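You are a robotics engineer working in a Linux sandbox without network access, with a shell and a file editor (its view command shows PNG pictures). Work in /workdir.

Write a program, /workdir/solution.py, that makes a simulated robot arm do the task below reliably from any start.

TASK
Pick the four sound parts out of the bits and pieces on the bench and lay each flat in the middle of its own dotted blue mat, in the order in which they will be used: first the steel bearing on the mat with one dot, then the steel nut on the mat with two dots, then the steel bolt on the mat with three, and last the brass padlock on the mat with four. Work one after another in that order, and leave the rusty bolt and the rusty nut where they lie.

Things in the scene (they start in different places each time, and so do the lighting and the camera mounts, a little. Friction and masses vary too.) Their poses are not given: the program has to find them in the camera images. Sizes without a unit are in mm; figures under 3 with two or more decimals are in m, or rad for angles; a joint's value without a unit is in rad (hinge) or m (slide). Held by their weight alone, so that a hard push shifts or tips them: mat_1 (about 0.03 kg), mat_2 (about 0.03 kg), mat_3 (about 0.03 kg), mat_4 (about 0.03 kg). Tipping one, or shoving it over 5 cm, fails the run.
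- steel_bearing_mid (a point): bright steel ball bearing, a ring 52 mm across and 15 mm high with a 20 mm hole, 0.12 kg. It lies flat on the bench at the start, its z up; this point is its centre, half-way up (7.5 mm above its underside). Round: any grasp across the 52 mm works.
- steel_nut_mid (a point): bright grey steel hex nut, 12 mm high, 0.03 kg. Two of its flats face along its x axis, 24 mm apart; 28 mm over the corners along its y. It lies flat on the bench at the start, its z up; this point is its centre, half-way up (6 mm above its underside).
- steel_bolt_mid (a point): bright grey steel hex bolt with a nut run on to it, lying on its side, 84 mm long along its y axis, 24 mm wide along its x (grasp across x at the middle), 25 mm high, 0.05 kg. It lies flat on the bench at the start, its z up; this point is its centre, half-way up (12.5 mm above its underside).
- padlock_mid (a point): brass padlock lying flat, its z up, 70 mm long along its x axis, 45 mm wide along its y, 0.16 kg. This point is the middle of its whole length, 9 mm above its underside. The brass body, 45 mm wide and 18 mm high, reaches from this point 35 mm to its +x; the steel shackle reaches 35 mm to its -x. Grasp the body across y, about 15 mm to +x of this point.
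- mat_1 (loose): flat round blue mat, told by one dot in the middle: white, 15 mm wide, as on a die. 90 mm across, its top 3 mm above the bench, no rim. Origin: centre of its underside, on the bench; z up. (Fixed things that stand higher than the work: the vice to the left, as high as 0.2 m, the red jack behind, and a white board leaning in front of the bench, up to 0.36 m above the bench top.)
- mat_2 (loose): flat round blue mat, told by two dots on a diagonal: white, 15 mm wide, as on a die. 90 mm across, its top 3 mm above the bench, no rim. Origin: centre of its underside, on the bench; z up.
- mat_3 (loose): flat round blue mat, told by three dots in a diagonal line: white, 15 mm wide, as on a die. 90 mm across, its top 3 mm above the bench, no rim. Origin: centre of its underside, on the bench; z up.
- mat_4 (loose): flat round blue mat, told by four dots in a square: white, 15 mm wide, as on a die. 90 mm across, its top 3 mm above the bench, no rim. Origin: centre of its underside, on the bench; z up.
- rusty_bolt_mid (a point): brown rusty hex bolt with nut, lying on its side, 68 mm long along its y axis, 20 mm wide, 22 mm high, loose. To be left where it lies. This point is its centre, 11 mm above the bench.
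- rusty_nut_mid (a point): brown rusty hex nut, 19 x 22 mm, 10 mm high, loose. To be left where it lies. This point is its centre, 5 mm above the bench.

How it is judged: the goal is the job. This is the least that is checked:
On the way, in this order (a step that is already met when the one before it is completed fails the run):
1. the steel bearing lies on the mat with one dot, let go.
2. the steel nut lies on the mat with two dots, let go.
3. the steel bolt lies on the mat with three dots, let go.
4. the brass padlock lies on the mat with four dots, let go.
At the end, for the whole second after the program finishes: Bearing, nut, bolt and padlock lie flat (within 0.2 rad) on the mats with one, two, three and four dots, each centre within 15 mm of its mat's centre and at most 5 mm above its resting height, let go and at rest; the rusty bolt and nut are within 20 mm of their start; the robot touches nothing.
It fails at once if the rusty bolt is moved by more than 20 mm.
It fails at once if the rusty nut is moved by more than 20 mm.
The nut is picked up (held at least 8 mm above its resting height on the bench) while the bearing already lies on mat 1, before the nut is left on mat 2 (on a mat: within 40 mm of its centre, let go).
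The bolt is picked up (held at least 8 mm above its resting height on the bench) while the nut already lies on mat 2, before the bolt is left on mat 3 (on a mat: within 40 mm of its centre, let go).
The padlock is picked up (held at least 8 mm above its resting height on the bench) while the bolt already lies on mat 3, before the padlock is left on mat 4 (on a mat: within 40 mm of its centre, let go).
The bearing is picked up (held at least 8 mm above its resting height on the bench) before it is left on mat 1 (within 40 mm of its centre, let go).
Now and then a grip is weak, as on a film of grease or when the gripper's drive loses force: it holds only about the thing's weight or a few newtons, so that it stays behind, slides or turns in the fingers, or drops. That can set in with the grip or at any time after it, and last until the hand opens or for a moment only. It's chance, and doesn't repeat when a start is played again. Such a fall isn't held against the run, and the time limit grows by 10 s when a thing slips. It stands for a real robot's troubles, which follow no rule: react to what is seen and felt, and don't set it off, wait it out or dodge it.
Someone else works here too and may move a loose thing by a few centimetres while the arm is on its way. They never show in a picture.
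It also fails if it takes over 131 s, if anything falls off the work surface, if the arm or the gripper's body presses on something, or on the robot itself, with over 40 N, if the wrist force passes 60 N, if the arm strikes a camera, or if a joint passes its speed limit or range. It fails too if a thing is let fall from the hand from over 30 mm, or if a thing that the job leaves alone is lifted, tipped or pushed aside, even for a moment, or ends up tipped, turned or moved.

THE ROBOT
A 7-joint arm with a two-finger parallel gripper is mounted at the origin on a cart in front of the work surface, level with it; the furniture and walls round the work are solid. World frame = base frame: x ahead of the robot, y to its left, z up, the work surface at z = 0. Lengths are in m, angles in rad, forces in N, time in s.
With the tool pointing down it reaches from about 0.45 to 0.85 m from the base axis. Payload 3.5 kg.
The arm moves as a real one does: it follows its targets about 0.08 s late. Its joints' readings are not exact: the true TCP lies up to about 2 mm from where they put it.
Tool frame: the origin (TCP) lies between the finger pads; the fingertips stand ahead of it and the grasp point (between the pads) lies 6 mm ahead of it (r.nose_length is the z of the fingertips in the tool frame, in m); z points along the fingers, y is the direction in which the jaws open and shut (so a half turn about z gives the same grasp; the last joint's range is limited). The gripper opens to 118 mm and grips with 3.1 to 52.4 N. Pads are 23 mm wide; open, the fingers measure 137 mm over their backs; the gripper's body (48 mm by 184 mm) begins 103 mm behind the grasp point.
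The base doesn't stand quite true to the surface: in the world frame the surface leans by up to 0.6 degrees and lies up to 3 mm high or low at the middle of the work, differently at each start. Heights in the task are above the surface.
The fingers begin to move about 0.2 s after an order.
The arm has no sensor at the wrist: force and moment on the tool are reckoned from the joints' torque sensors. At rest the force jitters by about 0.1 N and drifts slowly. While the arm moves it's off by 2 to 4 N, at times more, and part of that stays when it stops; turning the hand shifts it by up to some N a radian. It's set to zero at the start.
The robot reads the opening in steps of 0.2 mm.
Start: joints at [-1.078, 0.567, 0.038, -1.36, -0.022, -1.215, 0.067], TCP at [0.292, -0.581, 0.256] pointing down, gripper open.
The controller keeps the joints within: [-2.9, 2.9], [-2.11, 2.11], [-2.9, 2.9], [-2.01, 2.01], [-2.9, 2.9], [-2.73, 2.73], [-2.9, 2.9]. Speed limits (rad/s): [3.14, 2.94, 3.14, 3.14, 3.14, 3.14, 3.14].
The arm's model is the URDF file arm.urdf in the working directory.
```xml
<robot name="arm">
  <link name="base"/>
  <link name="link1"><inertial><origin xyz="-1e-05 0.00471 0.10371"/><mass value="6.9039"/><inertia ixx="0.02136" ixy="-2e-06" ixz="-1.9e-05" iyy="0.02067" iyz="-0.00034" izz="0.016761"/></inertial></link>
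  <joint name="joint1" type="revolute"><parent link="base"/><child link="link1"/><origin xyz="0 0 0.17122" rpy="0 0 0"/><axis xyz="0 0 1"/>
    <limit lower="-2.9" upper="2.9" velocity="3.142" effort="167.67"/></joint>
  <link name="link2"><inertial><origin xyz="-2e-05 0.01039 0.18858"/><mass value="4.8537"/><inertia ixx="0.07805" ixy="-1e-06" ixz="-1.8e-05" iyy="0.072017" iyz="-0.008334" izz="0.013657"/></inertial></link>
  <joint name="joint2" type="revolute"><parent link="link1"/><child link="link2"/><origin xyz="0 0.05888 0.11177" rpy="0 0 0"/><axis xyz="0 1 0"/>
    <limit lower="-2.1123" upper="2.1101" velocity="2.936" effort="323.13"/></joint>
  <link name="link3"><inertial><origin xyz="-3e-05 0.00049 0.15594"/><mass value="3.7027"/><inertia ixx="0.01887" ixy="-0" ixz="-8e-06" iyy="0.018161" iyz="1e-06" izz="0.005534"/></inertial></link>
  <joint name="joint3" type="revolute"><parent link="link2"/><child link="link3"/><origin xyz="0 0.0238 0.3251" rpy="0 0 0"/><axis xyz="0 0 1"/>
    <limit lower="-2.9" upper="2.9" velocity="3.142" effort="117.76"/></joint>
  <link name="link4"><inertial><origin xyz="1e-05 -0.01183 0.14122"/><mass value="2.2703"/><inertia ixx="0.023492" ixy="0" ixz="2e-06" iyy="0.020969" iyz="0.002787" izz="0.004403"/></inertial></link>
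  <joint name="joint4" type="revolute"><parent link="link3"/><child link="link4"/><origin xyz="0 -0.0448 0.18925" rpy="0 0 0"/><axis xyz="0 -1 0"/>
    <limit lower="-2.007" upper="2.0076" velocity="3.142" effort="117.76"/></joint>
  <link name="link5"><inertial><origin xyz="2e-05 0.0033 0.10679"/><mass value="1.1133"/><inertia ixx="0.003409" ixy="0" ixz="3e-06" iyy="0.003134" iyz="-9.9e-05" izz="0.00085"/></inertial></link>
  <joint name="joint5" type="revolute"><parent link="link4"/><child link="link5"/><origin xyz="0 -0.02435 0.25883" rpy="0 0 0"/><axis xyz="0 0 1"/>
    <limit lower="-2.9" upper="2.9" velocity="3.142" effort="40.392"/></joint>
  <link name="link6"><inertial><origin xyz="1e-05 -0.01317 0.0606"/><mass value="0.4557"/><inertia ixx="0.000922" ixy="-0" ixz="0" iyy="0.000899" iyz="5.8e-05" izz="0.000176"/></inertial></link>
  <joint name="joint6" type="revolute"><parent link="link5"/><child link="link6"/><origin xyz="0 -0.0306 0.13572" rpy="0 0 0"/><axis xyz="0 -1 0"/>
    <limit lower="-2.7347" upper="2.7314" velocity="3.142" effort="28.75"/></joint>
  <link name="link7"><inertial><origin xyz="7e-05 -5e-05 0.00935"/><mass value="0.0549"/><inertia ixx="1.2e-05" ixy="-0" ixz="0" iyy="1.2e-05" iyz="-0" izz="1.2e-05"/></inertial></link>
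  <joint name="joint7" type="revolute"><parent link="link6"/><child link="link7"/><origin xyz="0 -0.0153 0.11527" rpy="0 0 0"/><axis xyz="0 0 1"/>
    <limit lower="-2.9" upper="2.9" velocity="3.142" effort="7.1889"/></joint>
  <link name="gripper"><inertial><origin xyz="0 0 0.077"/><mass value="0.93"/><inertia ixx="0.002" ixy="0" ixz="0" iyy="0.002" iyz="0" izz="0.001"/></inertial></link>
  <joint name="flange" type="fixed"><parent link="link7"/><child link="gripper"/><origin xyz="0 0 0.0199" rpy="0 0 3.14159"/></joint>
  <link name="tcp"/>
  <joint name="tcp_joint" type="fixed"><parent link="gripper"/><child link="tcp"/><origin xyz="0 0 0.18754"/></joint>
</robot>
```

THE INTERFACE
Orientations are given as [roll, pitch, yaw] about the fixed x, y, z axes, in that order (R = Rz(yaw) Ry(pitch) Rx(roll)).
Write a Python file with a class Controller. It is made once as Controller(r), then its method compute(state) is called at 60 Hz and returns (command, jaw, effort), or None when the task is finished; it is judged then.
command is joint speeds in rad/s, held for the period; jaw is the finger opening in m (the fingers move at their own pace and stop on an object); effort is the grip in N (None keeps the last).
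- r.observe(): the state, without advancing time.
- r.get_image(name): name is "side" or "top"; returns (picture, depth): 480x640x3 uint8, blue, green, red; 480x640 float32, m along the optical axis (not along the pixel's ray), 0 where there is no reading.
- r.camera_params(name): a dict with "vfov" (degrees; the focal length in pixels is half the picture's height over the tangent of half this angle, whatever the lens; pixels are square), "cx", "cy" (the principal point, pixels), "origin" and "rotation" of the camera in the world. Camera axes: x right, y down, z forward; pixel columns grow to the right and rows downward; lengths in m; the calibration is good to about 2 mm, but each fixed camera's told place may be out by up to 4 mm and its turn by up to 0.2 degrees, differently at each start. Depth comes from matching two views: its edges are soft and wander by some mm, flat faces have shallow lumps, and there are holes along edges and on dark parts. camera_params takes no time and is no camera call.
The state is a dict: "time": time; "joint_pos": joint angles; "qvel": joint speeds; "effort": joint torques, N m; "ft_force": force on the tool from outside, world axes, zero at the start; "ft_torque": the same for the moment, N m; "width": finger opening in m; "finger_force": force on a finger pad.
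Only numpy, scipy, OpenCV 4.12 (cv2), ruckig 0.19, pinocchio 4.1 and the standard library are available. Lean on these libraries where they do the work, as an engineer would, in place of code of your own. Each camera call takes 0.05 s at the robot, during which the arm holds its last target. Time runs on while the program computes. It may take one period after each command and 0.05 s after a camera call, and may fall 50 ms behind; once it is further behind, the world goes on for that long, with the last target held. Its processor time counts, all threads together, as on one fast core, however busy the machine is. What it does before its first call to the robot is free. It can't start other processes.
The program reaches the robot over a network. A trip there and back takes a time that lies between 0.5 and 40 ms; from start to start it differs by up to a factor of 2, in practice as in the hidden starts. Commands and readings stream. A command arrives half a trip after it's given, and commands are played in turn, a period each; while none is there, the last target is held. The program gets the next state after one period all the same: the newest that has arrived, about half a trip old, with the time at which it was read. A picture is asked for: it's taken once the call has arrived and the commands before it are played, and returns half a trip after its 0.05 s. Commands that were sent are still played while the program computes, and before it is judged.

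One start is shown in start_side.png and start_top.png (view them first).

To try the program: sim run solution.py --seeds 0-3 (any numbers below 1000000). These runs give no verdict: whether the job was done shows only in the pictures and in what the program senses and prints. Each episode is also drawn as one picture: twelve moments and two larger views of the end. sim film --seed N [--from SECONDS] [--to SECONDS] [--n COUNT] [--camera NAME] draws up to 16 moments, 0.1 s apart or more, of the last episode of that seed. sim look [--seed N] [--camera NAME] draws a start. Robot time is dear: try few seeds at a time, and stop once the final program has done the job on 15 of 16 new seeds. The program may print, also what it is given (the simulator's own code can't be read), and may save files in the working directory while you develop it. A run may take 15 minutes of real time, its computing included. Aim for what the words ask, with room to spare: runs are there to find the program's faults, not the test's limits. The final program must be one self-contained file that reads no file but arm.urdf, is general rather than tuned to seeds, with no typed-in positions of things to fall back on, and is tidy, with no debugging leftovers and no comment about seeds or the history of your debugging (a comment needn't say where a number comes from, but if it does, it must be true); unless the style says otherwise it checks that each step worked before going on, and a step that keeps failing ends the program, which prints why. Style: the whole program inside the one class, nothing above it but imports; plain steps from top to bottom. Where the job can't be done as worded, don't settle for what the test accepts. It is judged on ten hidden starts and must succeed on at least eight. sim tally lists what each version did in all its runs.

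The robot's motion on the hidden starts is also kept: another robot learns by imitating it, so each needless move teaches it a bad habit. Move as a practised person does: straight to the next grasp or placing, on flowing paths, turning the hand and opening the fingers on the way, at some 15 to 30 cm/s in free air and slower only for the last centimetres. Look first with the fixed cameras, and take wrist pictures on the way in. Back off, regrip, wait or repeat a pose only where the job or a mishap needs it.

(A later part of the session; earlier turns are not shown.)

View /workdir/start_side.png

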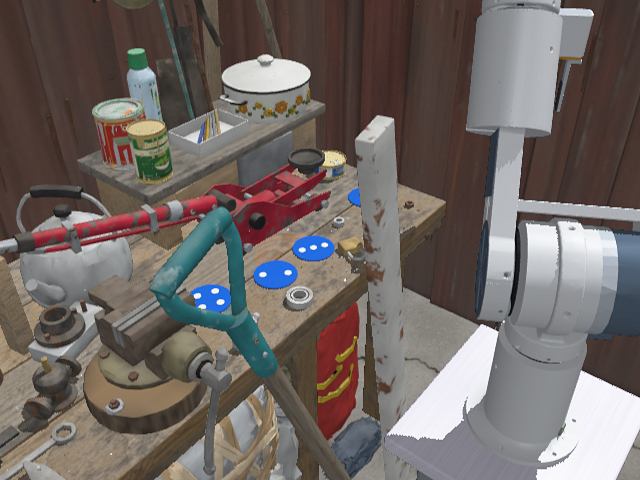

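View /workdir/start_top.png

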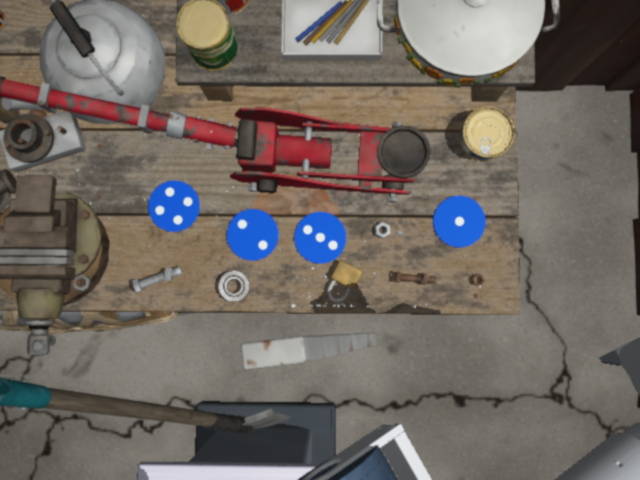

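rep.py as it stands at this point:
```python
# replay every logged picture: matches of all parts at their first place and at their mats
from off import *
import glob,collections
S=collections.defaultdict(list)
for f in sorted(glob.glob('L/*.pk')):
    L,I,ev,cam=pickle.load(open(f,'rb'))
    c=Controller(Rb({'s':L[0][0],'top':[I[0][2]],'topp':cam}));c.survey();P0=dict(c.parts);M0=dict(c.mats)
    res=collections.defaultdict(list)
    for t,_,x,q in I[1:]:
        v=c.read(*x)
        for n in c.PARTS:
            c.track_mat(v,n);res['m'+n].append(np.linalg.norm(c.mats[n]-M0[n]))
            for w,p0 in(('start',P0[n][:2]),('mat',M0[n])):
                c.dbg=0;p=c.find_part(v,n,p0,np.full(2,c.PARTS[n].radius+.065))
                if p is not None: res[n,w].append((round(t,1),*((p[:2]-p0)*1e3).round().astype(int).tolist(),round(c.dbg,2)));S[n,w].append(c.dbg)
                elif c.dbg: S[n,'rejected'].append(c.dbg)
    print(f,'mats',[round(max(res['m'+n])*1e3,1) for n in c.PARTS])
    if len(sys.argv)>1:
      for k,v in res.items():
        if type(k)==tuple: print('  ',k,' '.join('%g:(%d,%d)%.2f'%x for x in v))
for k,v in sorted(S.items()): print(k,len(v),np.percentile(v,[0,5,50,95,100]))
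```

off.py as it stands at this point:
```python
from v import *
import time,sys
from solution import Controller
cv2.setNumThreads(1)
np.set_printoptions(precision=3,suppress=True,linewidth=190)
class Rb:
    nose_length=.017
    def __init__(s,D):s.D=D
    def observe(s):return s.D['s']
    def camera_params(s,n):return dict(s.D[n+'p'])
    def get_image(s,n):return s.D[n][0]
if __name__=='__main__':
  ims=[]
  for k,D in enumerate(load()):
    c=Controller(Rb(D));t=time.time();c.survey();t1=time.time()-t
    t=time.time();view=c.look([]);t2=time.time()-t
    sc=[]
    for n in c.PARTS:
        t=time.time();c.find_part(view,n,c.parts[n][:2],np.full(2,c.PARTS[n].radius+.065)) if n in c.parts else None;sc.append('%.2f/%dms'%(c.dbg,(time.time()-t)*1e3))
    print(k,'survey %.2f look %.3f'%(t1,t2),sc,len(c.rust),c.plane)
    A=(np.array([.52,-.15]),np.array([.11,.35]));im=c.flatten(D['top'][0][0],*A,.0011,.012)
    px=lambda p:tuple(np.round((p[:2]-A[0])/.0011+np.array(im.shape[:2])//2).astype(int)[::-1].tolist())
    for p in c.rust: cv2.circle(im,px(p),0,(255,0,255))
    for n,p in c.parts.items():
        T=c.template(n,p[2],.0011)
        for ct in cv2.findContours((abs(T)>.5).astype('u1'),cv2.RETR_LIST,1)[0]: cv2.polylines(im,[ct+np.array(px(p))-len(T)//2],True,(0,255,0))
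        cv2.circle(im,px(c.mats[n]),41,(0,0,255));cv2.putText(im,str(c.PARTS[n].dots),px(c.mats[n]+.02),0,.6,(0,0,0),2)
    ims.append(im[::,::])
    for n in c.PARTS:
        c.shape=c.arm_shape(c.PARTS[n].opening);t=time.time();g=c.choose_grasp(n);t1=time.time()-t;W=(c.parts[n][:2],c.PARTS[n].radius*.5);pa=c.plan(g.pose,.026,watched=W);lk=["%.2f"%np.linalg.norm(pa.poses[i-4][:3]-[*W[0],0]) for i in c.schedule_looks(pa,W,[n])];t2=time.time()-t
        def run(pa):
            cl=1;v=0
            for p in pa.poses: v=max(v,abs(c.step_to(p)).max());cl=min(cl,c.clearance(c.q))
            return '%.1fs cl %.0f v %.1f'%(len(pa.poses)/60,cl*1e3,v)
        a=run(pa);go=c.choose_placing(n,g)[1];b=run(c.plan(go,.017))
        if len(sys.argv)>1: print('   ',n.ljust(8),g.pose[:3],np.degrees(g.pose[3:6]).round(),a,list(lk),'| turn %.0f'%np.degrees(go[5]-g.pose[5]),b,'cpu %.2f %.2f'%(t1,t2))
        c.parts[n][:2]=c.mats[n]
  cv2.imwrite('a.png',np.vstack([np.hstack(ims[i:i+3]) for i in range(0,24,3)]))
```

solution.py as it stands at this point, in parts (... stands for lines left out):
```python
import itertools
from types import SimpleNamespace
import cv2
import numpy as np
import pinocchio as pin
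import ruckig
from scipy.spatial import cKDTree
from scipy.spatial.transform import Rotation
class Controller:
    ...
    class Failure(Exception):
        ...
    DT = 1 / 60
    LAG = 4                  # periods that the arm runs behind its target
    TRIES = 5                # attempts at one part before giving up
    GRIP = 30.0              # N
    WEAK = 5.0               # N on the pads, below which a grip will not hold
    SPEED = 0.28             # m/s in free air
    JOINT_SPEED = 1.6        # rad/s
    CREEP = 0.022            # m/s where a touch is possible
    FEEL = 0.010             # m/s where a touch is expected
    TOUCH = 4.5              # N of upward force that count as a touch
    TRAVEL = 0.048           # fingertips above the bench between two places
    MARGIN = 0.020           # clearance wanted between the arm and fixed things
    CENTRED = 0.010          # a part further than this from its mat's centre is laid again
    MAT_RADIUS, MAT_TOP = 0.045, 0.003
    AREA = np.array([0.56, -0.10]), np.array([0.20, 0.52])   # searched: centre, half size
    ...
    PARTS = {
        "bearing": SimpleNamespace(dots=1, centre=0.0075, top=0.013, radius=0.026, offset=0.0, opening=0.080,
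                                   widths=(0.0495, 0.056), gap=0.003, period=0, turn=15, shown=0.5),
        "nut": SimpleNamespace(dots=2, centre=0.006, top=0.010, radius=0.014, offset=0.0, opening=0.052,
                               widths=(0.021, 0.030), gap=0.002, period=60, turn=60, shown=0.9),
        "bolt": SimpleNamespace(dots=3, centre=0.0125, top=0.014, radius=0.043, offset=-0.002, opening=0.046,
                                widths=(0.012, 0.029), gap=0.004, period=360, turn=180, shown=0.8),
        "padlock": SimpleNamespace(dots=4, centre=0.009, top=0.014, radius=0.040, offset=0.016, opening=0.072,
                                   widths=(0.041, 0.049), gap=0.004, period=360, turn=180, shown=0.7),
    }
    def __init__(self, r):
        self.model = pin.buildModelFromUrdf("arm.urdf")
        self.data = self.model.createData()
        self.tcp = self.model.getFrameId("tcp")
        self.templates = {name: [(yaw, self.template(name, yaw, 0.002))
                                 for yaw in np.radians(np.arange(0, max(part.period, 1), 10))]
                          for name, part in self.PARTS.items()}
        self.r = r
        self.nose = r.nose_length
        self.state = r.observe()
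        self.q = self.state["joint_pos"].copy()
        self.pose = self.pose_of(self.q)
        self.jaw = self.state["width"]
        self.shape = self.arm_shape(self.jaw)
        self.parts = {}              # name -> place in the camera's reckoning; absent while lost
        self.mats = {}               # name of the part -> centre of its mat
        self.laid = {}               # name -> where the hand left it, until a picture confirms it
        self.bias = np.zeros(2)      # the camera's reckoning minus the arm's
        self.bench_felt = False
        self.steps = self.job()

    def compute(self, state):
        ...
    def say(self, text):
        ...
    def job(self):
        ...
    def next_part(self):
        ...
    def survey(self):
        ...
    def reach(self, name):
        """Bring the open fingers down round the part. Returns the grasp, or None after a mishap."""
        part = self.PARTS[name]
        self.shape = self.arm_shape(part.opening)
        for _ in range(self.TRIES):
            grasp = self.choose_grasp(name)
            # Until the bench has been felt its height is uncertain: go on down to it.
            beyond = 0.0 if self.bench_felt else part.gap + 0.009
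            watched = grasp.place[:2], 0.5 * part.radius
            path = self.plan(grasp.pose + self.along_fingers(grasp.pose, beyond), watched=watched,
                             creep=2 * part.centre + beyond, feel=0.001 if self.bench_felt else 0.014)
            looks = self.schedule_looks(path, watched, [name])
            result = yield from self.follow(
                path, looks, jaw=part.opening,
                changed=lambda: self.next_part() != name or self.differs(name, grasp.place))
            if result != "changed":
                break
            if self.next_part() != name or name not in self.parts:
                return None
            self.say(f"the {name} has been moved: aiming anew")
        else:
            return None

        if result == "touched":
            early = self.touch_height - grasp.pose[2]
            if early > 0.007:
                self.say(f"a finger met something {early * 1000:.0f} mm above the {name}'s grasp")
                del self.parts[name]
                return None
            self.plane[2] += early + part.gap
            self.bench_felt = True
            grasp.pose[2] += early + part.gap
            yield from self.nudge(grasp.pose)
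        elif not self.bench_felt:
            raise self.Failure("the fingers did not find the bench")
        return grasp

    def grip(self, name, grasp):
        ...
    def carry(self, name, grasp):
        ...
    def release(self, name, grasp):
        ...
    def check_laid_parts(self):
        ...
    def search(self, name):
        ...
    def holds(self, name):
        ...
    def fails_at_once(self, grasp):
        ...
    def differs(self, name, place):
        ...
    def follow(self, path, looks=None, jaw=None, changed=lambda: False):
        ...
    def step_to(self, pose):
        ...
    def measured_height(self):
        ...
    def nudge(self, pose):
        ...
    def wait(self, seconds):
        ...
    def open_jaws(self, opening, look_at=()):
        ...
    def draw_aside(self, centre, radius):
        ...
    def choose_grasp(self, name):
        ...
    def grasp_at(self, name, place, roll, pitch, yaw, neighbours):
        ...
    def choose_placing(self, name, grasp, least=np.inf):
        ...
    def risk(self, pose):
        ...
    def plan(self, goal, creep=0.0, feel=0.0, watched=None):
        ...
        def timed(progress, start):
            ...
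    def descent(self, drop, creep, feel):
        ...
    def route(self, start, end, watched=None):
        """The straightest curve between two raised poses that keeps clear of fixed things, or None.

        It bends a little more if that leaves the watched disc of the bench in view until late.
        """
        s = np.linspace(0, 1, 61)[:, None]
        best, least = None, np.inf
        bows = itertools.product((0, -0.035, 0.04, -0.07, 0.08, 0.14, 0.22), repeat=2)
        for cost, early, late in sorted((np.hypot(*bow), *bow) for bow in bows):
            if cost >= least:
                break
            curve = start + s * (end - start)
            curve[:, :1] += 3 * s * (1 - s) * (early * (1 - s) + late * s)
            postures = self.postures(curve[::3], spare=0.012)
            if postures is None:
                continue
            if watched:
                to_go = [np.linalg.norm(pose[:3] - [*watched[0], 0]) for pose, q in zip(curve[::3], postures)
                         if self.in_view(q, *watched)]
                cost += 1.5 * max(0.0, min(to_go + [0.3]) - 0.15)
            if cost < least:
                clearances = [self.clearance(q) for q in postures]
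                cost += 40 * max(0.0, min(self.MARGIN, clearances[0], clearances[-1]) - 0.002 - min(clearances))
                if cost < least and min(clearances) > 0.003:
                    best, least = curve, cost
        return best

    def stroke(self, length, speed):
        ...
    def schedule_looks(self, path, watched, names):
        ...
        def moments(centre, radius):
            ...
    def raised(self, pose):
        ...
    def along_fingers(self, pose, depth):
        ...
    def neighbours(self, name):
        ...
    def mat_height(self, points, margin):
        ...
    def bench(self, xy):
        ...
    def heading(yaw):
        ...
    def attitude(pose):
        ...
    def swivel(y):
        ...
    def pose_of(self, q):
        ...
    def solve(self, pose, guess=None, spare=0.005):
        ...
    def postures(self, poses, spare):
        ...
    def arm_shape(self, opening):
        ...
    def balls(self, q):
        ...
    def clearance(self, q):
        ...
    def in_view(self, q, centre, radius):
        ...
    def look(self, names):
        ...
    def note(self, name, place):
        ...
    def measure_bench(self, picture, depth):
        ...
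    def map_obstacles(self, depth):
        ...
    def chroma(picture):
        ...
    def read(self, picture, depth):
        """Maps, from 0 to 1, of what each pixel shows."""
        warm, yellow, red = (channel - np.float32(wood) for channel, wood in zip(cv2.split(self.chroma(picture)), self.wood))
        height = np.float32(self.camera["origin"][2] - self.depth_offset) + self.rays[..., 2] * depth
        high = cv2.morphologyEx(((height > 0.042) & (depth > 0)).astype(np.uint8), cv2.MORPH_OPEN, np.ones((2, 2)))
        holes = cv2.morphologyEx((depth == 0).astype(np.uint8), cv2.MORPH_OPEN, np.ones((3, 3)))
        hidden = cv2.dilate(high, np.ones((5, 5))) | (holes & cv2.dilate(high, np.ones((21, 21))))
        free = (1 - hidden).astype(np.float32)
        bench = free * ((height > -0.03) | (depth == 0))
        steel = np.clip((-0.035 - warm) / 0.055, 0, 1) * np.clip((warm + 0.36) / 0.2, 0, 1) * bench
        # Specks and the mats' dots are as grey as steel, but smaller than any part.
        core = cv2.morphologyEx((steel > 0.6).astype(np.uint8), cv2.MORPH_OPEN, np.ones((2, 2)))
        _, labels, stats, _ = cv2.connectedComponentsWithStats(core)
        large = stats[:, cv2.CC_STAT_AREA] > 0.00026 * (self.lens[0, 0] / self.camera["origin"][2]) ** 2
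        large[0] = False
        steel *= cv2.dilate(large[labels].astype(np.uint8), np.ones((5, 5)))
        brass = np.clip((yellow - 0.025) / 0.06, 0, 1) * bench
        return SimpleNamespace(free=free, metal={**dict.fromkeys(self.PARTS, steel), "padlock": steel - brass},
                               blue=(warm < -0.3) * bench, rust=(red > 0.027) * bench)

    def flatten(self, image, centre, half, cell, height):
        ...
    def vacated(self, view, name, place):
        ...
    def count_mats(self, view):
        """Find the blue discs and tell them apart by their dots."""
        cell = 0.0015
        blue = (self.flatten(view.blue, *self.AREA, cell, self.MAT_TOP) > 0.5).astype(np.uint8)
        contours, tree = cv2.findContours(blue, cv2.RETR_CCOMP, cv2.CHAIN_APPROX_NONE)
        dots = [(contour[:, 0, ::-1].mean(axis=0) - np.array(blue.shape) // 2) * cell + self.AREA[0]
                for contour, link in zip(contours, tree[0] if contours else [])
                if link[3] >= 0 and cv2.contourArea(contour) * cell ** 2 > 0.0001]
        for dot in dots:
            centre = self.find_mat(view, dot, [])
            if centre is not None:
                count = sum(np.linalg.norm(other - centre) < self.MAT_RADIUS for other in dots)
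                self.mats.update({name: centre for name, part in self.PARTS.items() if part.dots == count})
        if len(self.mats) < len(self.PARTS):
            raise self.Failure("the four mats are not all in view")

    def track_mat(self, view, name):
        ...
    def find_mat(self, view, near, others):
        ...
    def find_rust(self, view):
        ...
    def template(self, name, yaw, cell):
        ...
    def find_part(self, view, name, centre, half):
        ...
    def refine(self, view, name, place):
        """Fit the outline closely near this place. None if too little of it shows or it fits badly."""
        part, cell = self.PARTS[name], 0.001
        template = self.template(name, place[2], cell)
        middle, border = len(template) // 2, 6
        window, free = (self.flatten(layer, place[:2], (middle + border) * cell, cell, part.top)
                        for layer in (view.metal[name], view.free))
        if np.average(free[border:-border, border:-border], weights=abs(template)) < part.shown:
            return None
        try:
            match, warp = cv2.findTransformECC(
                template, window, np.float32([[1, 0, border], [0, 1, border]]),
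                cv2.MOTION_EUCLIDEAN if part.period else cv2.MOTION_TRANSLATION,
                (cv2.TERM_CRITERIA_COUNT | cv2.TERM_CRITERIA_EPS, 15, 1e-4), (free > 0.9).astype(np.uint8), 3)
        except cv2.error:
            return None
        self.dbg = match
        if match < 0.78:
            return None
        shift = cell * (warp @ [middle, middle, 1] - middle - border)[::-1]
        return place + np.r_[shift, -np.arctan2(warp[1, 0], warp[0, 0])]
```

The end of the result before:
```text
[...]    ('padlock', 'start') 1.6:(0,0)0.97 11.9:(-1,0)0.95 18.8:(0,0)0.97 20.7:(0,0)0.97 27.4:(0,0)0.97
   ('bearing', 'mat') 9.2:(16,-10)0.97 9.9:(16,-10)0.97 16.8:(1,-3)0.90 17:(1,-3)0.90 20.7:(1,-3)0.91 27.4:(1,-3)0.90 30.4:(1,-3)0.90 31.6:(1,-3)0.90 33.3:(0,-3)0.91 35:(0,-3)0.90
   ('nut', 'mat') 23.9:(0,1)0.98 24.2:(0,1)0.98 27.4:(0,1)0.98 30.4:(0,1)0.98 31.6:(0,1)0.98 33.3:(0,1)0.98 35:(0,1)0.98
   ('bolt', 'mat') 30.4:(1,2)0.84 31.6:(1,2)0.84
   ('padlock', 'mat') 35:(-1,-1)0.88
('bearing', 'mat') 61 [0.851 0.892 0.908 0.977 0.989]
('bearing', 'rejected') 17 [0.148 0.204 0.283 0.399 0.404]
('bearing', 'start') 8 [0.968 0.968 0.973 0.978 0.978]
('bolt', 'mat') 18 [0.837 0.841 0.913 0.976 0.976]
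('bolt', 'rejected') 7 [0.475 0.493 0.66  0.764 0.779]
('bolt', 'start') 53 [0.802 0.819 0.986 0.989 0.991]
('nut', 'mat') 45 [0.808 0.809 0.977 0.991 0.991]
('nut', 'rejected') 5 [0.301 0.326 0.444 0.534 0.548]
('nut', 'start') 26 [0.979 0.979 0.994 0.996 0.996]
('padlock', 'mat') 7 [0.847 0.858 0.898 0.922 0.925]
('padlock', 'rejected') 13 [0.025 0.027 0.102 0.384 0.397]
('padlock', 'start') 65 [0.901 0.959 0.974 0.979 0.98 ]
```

```bash
cd /workdir; python3 - <<'E'
s=open('solution.py').read()
def rep(a,b):
    global s
    assert s.count(a)==1,a
    s=s.replace(a,b)
rep('''        bench = free * ((height > -0.03) | (depth == 0))
''','''        floor = ((height < -0.03) & (depth > 0)).astype(np.uint8)
        bench = free * (1 - (floor | (holes & cv2.dilate(floor, np.ones((21, 21))))))
''')
rep('''                count = sum(np.linalg.norm(other - centre) < self.MAT_RADIUS for other in dots)
                self.mats.update({name: centre for name, part in self.PARTS.items() if part.dots == count})
''','''                pattern = [other - centre for other in dots if np.linalg.norm(other - centre) < self.MAT_RADIUS]
                for name, part in self.PARTS.items():
                    if part.dots == len(pattern):
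                        self.mats[name], self.dots[name] = centre, np.array(pattern)
''')
rep('''        self.laid = {} ''','''        self.dots = {}               # name of the part -> its mat's dots, from the mat's centre
        self.laid = {} ''')
rep('''        try:
            match, warp''','''        usable = (free > 0.9).astype(np.uint8)
        for dot in np.vstack([self.mats[other] + self.dots[other] for other in self.mats]):
            row, column = np.round((dot - place[:2]) / cell + middle + border)
            cv2.circle(usable, (int(column), int(row)), 9, 0, -1)
        try:
            match, warp''')
rep("(free > 0.9).astype(np.uint8), 3)","usable, 3)")
rep("match < 0.78","match < 0.8")
rep("cost += 1.5 * max(0.0, min(to_go","cost += 2.5 * max(0.0, min(to_go")
rep("watched = grasp.place[:2], 0.5 * part.radius","watched = grasp.place[:2], 1.5 * (part.shown - 0.5) * part.radius")
open('solution.py','w').write(s)
E
sed -i 's/c.PARTS\[n\].radius\*.5)/c.PARTS[n].radius*1.5*(c.PARTS[n].shown-.5))/' off.py
python3 off.py v | sed 's/np.int64//g' >o.txt; grep survey o.txt | cut -c1-100;  grep bearing o.txt| cut -c1-130;  grep -v -e bearing -e survey o.txt | awk -F'cl' '{print $2}' | grep -o "\[.*\]" | tr '\n' ' '; python3 rep.py | grep -v mats
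```

```text
0 survey 0.24 look 0.010 ['0.98/1ms', '0.98/1ms', '0.99/8ms', '0.97/8ms'] 670 [0.005 0.009 0.   ]
1 survey 0.24 look 0.014 ['0.97/1ms', '0.98/1ms', '0.99/9ms', '0.98/6ms'] 458 [-0.     0.005  0.   ]
2 survey 0.23 look 0.010 ['0.97/1ms', '0.99/1ms', '0.99/8ms', '0.97/8ms'] 747 [ 0.012 -0.     0.   ]
3 survey 0.24 look 0.011 ['0.98/1ms', '1.00/1ms', '0.99/6ms', '0.97/9ms'] 815 [-0.006  0.001  0.   ]
4 survey 0.24 look 0.010 ['0.98/1ms', '1.00/1ms', '0.99/9ms', '0.97/7ms'] 306 [-0.003  0.011  0.   ]
5 survey 0.24 look 0.013 ['0.98/1ms', '0.99/1ms', '0.99/9ms', '0.97/8ms'] 636 [-0.001 -0.003  0.   ]
6 survey 0.23 look 0.012 ['0.97/1ms', '1.00/1ms', '0.99/8ms', '0.97/8ms'] 1241 [-0.004  0.     0.   
7 survey 0.23 look 0.012 ['0.97/1ms', '0.99/1ms', '0.99/9ms', '0.98/8ms'] 424 [0.011 0.01  0.   ]
8 survey 0.22 look 0.011 ['0.98/1ms', '0.99/1ms', '0.99/6ms', '0.98/8ms'] 699 [ 0.005 -0.004  0.   ]
9 survey 0.23 look 0.010 ['0.96/1ms', '0.98/1ms', '0.98/8ms', '0.97/8ms'] 668 [-0.001  0.005  0.   ]
10 survey 0.23 look 0.010 ['0.98/1ms', '0.99/1ms', '0.98/9ms', '0.97/9ms'] 880 [-0.001 -0.002  0.   
11 survey 0.22 look 0.010 ['0.98/1ms', '1.00/1ms', '0.99/8ms', '0.98/8ms'] 701 [-0.005 -0.004  0.   
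12 survey 0.25 look 0.011 ['0.97/1ms', '1.00/1ms', '0.98/9ms', '0.98/6ms'] 1195 [ 0.008 -0.005  0.  
13 survey 0.24 look 0.015 ['0.97/1ms', '0.99/1ms', '0.99/6ms', '0.97/8ms'] 1137 [-0.002  0.002  0.  
14 survey 0.23 look 0.011 ['0.98/1ms', '0.98/1ms', '0.99/9ms', '0.98/8ms'] 749 [ 0.001 -0.003  0.   
15 survey 0.24 look 0.013 ['0.98/1ms', '0.99/2ms', '0.97/10ms', '0.95/9ms'] 779 [0.   0.01 0.  ]
16 survey 0.22 look 0.013 ['0.96/1ms', '0.99/1ms', '0.98/8ms', '0.97/9ms'] 849 [0.002 0.008 0.   ]
17 survey 0.22 look 0.011 ['0.98/1ms', '1.00/1ms', '0.96/9ms', '0.97/8ms'] 623 [0.01  0.002 0.   ]
18 survey 0.22 look 0.011 ['0.97/1ms', '0.99/1ms', '0.99/8ms', '0.97/6ms'] 1026 [-0.    -0.009  0.  
19 survey 0.22 look 0.012 ['0.98/1ms', '1.00/1ms', '0.98/8ms', '0.96/8ms'] 405 [0.007 0.004 0.   ]
20 survey 0.22 look 0.011 ['0.97/1ms', '0.98/1ms', '0.98/6ms', '0.97/8ms'] 911 [ 0.004 -0.009  0.   
21 survey 0.22 look 0.010 ['0.97/1ms', '0.99/1ms', '0.99/8ms', '0.98/5ms'] 688 [-0.004 -0.001  0.   
22 survey 0.22 look 0.011 ['0.97/1ms', '0.99/1ms', '0.99/8ms', '0.97/5ms'] 497 [-0.    -0.001  0.   
23 survey 0.23 look 0.012 ['0.98/1ms', '0.97/1ms', '0.99/8ms', '0.97/8ms'] 850 [ 0.006 -0.003  0.   
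    bearing  [ 0.544 -0.245  0.001] [  0.   0. -45.] 3.5s cl 34 v 0.5 ['0.12'] | turn 0 2.2s cl 20 v 0.5 cpu 0.03 0.05
    bearing  [ 0.471 -0.304  0.002] [  0.   0. -30.] 3.2s cl 1000 v 0.5 ['0.10'] | turn 0 2.8s cl 39 v 0.7 cpu 0.05 0.06
    bearing  [0.452 0.118 0.002] [  0.   0. -45.] 4.6s cl 18 v 0.7 ['0.05'] | turn 0 2.4s cl 33 v 0.6 cpu 0.15 0.21
    bearing  [0.454 0.004 0.005] [  0.   6. -30.] 4.2s cl 24 v 0.6 ['0.07'] | turn 0 2.4s cl 22 v 0.6 cpu 0.33 0.46
    bearing  [ 0.451 -0.002  0.005] [  0.   6. -30.] 4.1s cl 22 v 0.6 ['0.07'] | turn 0 2.1s cl 22 v 0.5 cpu 0.33 0.44
    bearing  [ 0.455 -0.412  0.004] [  0.   0. -75.] 2.9s cl 1000 v 0.5 ['0.08'] | turn 0 2.8s cl 25 v 0.7 cpu 0.03 0.04
    bearing  [0.461 0.122 0.003] [  0.   0. -60.] 4.6s cl 25 v 0.7 ['0.13'] | turn 0 2.7s cl 20 v 0.7 cpu 0.08 0.18
    bearing  [ 0.454 -0.424 -0.002] [  0.   0. -90.] 2.9s cl 1000 v 0.8 ['0.08'] | turn 0 2.2s cl 30 v 0.4 cpu 0.05 0.06
    bearing  [0.447 0.004 0.003] [  0.   6. -30.] 4.2s cl 27 v 0.6 ['0.07'] | turn -30 3.2s cl 21 v 0.7 cpu 0.33 0.43
    bearing  [ 0.467 -0.185  0.003] [0. 0. 0.] 3.5s cl 52 v 0.6 ['0.15'] | turn 0 2.4s cl 48 v 0.7 cpu 0.04 0.05
    bearing  [0.456 0.13  0.003] [  0.   0. -75.] 4.7s cl 19 v 0.7 ['0.04'] | turn -15 3.6s cl 24 v 0.7 cpu 0.17 0.26
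    bearing  [ 0.458 -0.414  0.005] [  0.   0. -90.] 2.9s cl 1000 v 0.8 ['0.09'] | turn 0 2.2s cl 36 v 0.5 cpu 0.05 0.07
    bearing  [0.456 0.133 0.001] [  0.   0. -75.] 4.7s cl 24 v 0.7 ['0.13'] | turn 0 3.6s cl 17 v 0.7 cpu 0.18 0.26
    bearing  [ 0.464 -0.309  0.003] [  0.   0. -75.] 3.2s cl 64 v 0.5 ['0.10'] | turn 0 2.2s cl 20 v 0.8 cpu 0.03 0.04
    bearing  [ 0.543 -0.242  0.004] [  0.   0. -60.] 3.5s cl 22 v 0.5 ['0.14'] | turn 0 2.2s cl 22 v 0.6 cpu 0.02 0.03
    bearing  [ 0.46  -0.002  0.005] [  0.   6. -30.] 4.1s cl 23 v 0.7 ['0.08'] | turn 0 2.1s cl 26 v 0.5 cpu 0.29 0.36
    bearing  [ 0.454 -0.182  0.002] [  0.   0. -60.] 3.5s cl 36 v 0.6 ['0.14'] | turn -30 2.6s cl 31 v 0.7 cpu 0.03 0.04
    bearing  [ 0.451 -0.413  0.001] [  0.   0. -75.] 2.9s cl 1000 v 0.5 ['0.10'] | turn 0 2.8s cl 19 v 0.7 cpu 0.03 0.04
    bearing  [ 0.463 -0.312  0.005] [  0.   0. -60.] 3.1s cl 59 v 0.5 ['0.11'] | turn 0 3.3s cl 26 v 0.7 cpu 0.01 0.03
    bearing  [ 0.451 -0.419  0.001] [  0.   0. -45.] 2.9s cl 1000 v 0.5 ['0.09'] | turn 0 3.7s cl 17 v 0.6 cpu 0.04 0.05
    bearing  [ 0.457 -0.009  0.003] [  0.   6. -30.] 4.1s cl 21 v 0.7 ['0.07'] | turn 0 2.1s cl 32 v 0.5 cpu 0.27 0.33
    bearing  [0.468 0.131 0.003] [  0.   0. -60.] 4.7s cl 30 v 0.6 ['0.06'] | turn 0 2.4s cl 33 v 0.6 cpu 0.09 0.19
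    bearing  [ 0.459 -0.311  0.003] [  0.   0. -30.] 3.1s cl 1000 v 0.5 ['0.13'] | turn 0 3.3s cl 46 v 0.7 cpu 0.07 0.08
    bearing  [ 0.458 -0.192  0.003] [  0.   0. -15.] 3.5s cl 60 v 0.6 ['0.14'] | turn 0 2.1s cl 25 v 0.4 cpu 0.04 0.06
['0.09'] [] ['0.06'] ['0.12'] ['0.14'] [] ['0.14'] ['0.06'] ['0.06'] ['0.06'] ['0.17'] ['0.14'] ['0.13'] ['0.09'] ['0.11'] ['0.07'] ['0.06'] ['0.26'] ['0.10'] ['0.23'] ['0.06'] ['0.25'] ['0.06'] ['0.07'] ['0.11'] ['0.13'] ['0.14'] ['0.16'] ['0.06'] ['0.32'] ['0.08'] ['0.10'] ['0.07'] ['0.10'] ['0.06'] ['0.13'] [] ['0.07'] ['0.09'] ['0.07'] ['0.15'] ['0.07'] ['0.07'] ['0.11'] ['0.08'] ['0.14'] ['0.10'] ['0.07'] ['0.26'] ['0.10'] ['0.11'] ['0.11'] ['0.11'] ['0.13'] ['0.08'] ['0.09'] ['0.11'] ['0.09'] ['0.26'] ['0.07'] ['0.13'] ['0.14'] ['0.07'] ['0.10'] ['0.12'] ['0.17'] ['0.11'] ['0.15'] ['0.13'] [] ['0.10'] ['0.11'] ('bearing', 'mat') 61 [0.967 0.977 0.982 0.986 0.996]
('bearing', 'rejected') 14 [0.148 0.183 0.275 0.308 0.355]
('bearing', 'start') 8 [0.968 0.968 0.973 0.978 0.978]
('bolt', 'mat') 18 [0.95  0.952 0.968 0.972 0.972]
('bolt', 'rejected') 1 [0.312 0.312 0.312 0.312 0.312]
('bolt', 'start') 48 [0.982 0.984 0.986 0.989 0.991]
('nut', 'mat') 45 [0.978 0.981 0.99  0.993 0.993]
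('nut', 'rejected') 1 [0.273 0.273 0.273 0.273 0.273]
('nut', 'start') 26 [0.979 0.979 0.994 0.996 0.996]
('padlock', 'mat') 7 [0.936 0.937 0.947 0.951 0.952]
('padlock', 'rejected') 13 [0.024 0.026 0.098 0.384 0.397]
('padlock', 'start') 65 [0.901 0.959 0.974 0.979 0.98 ]
```

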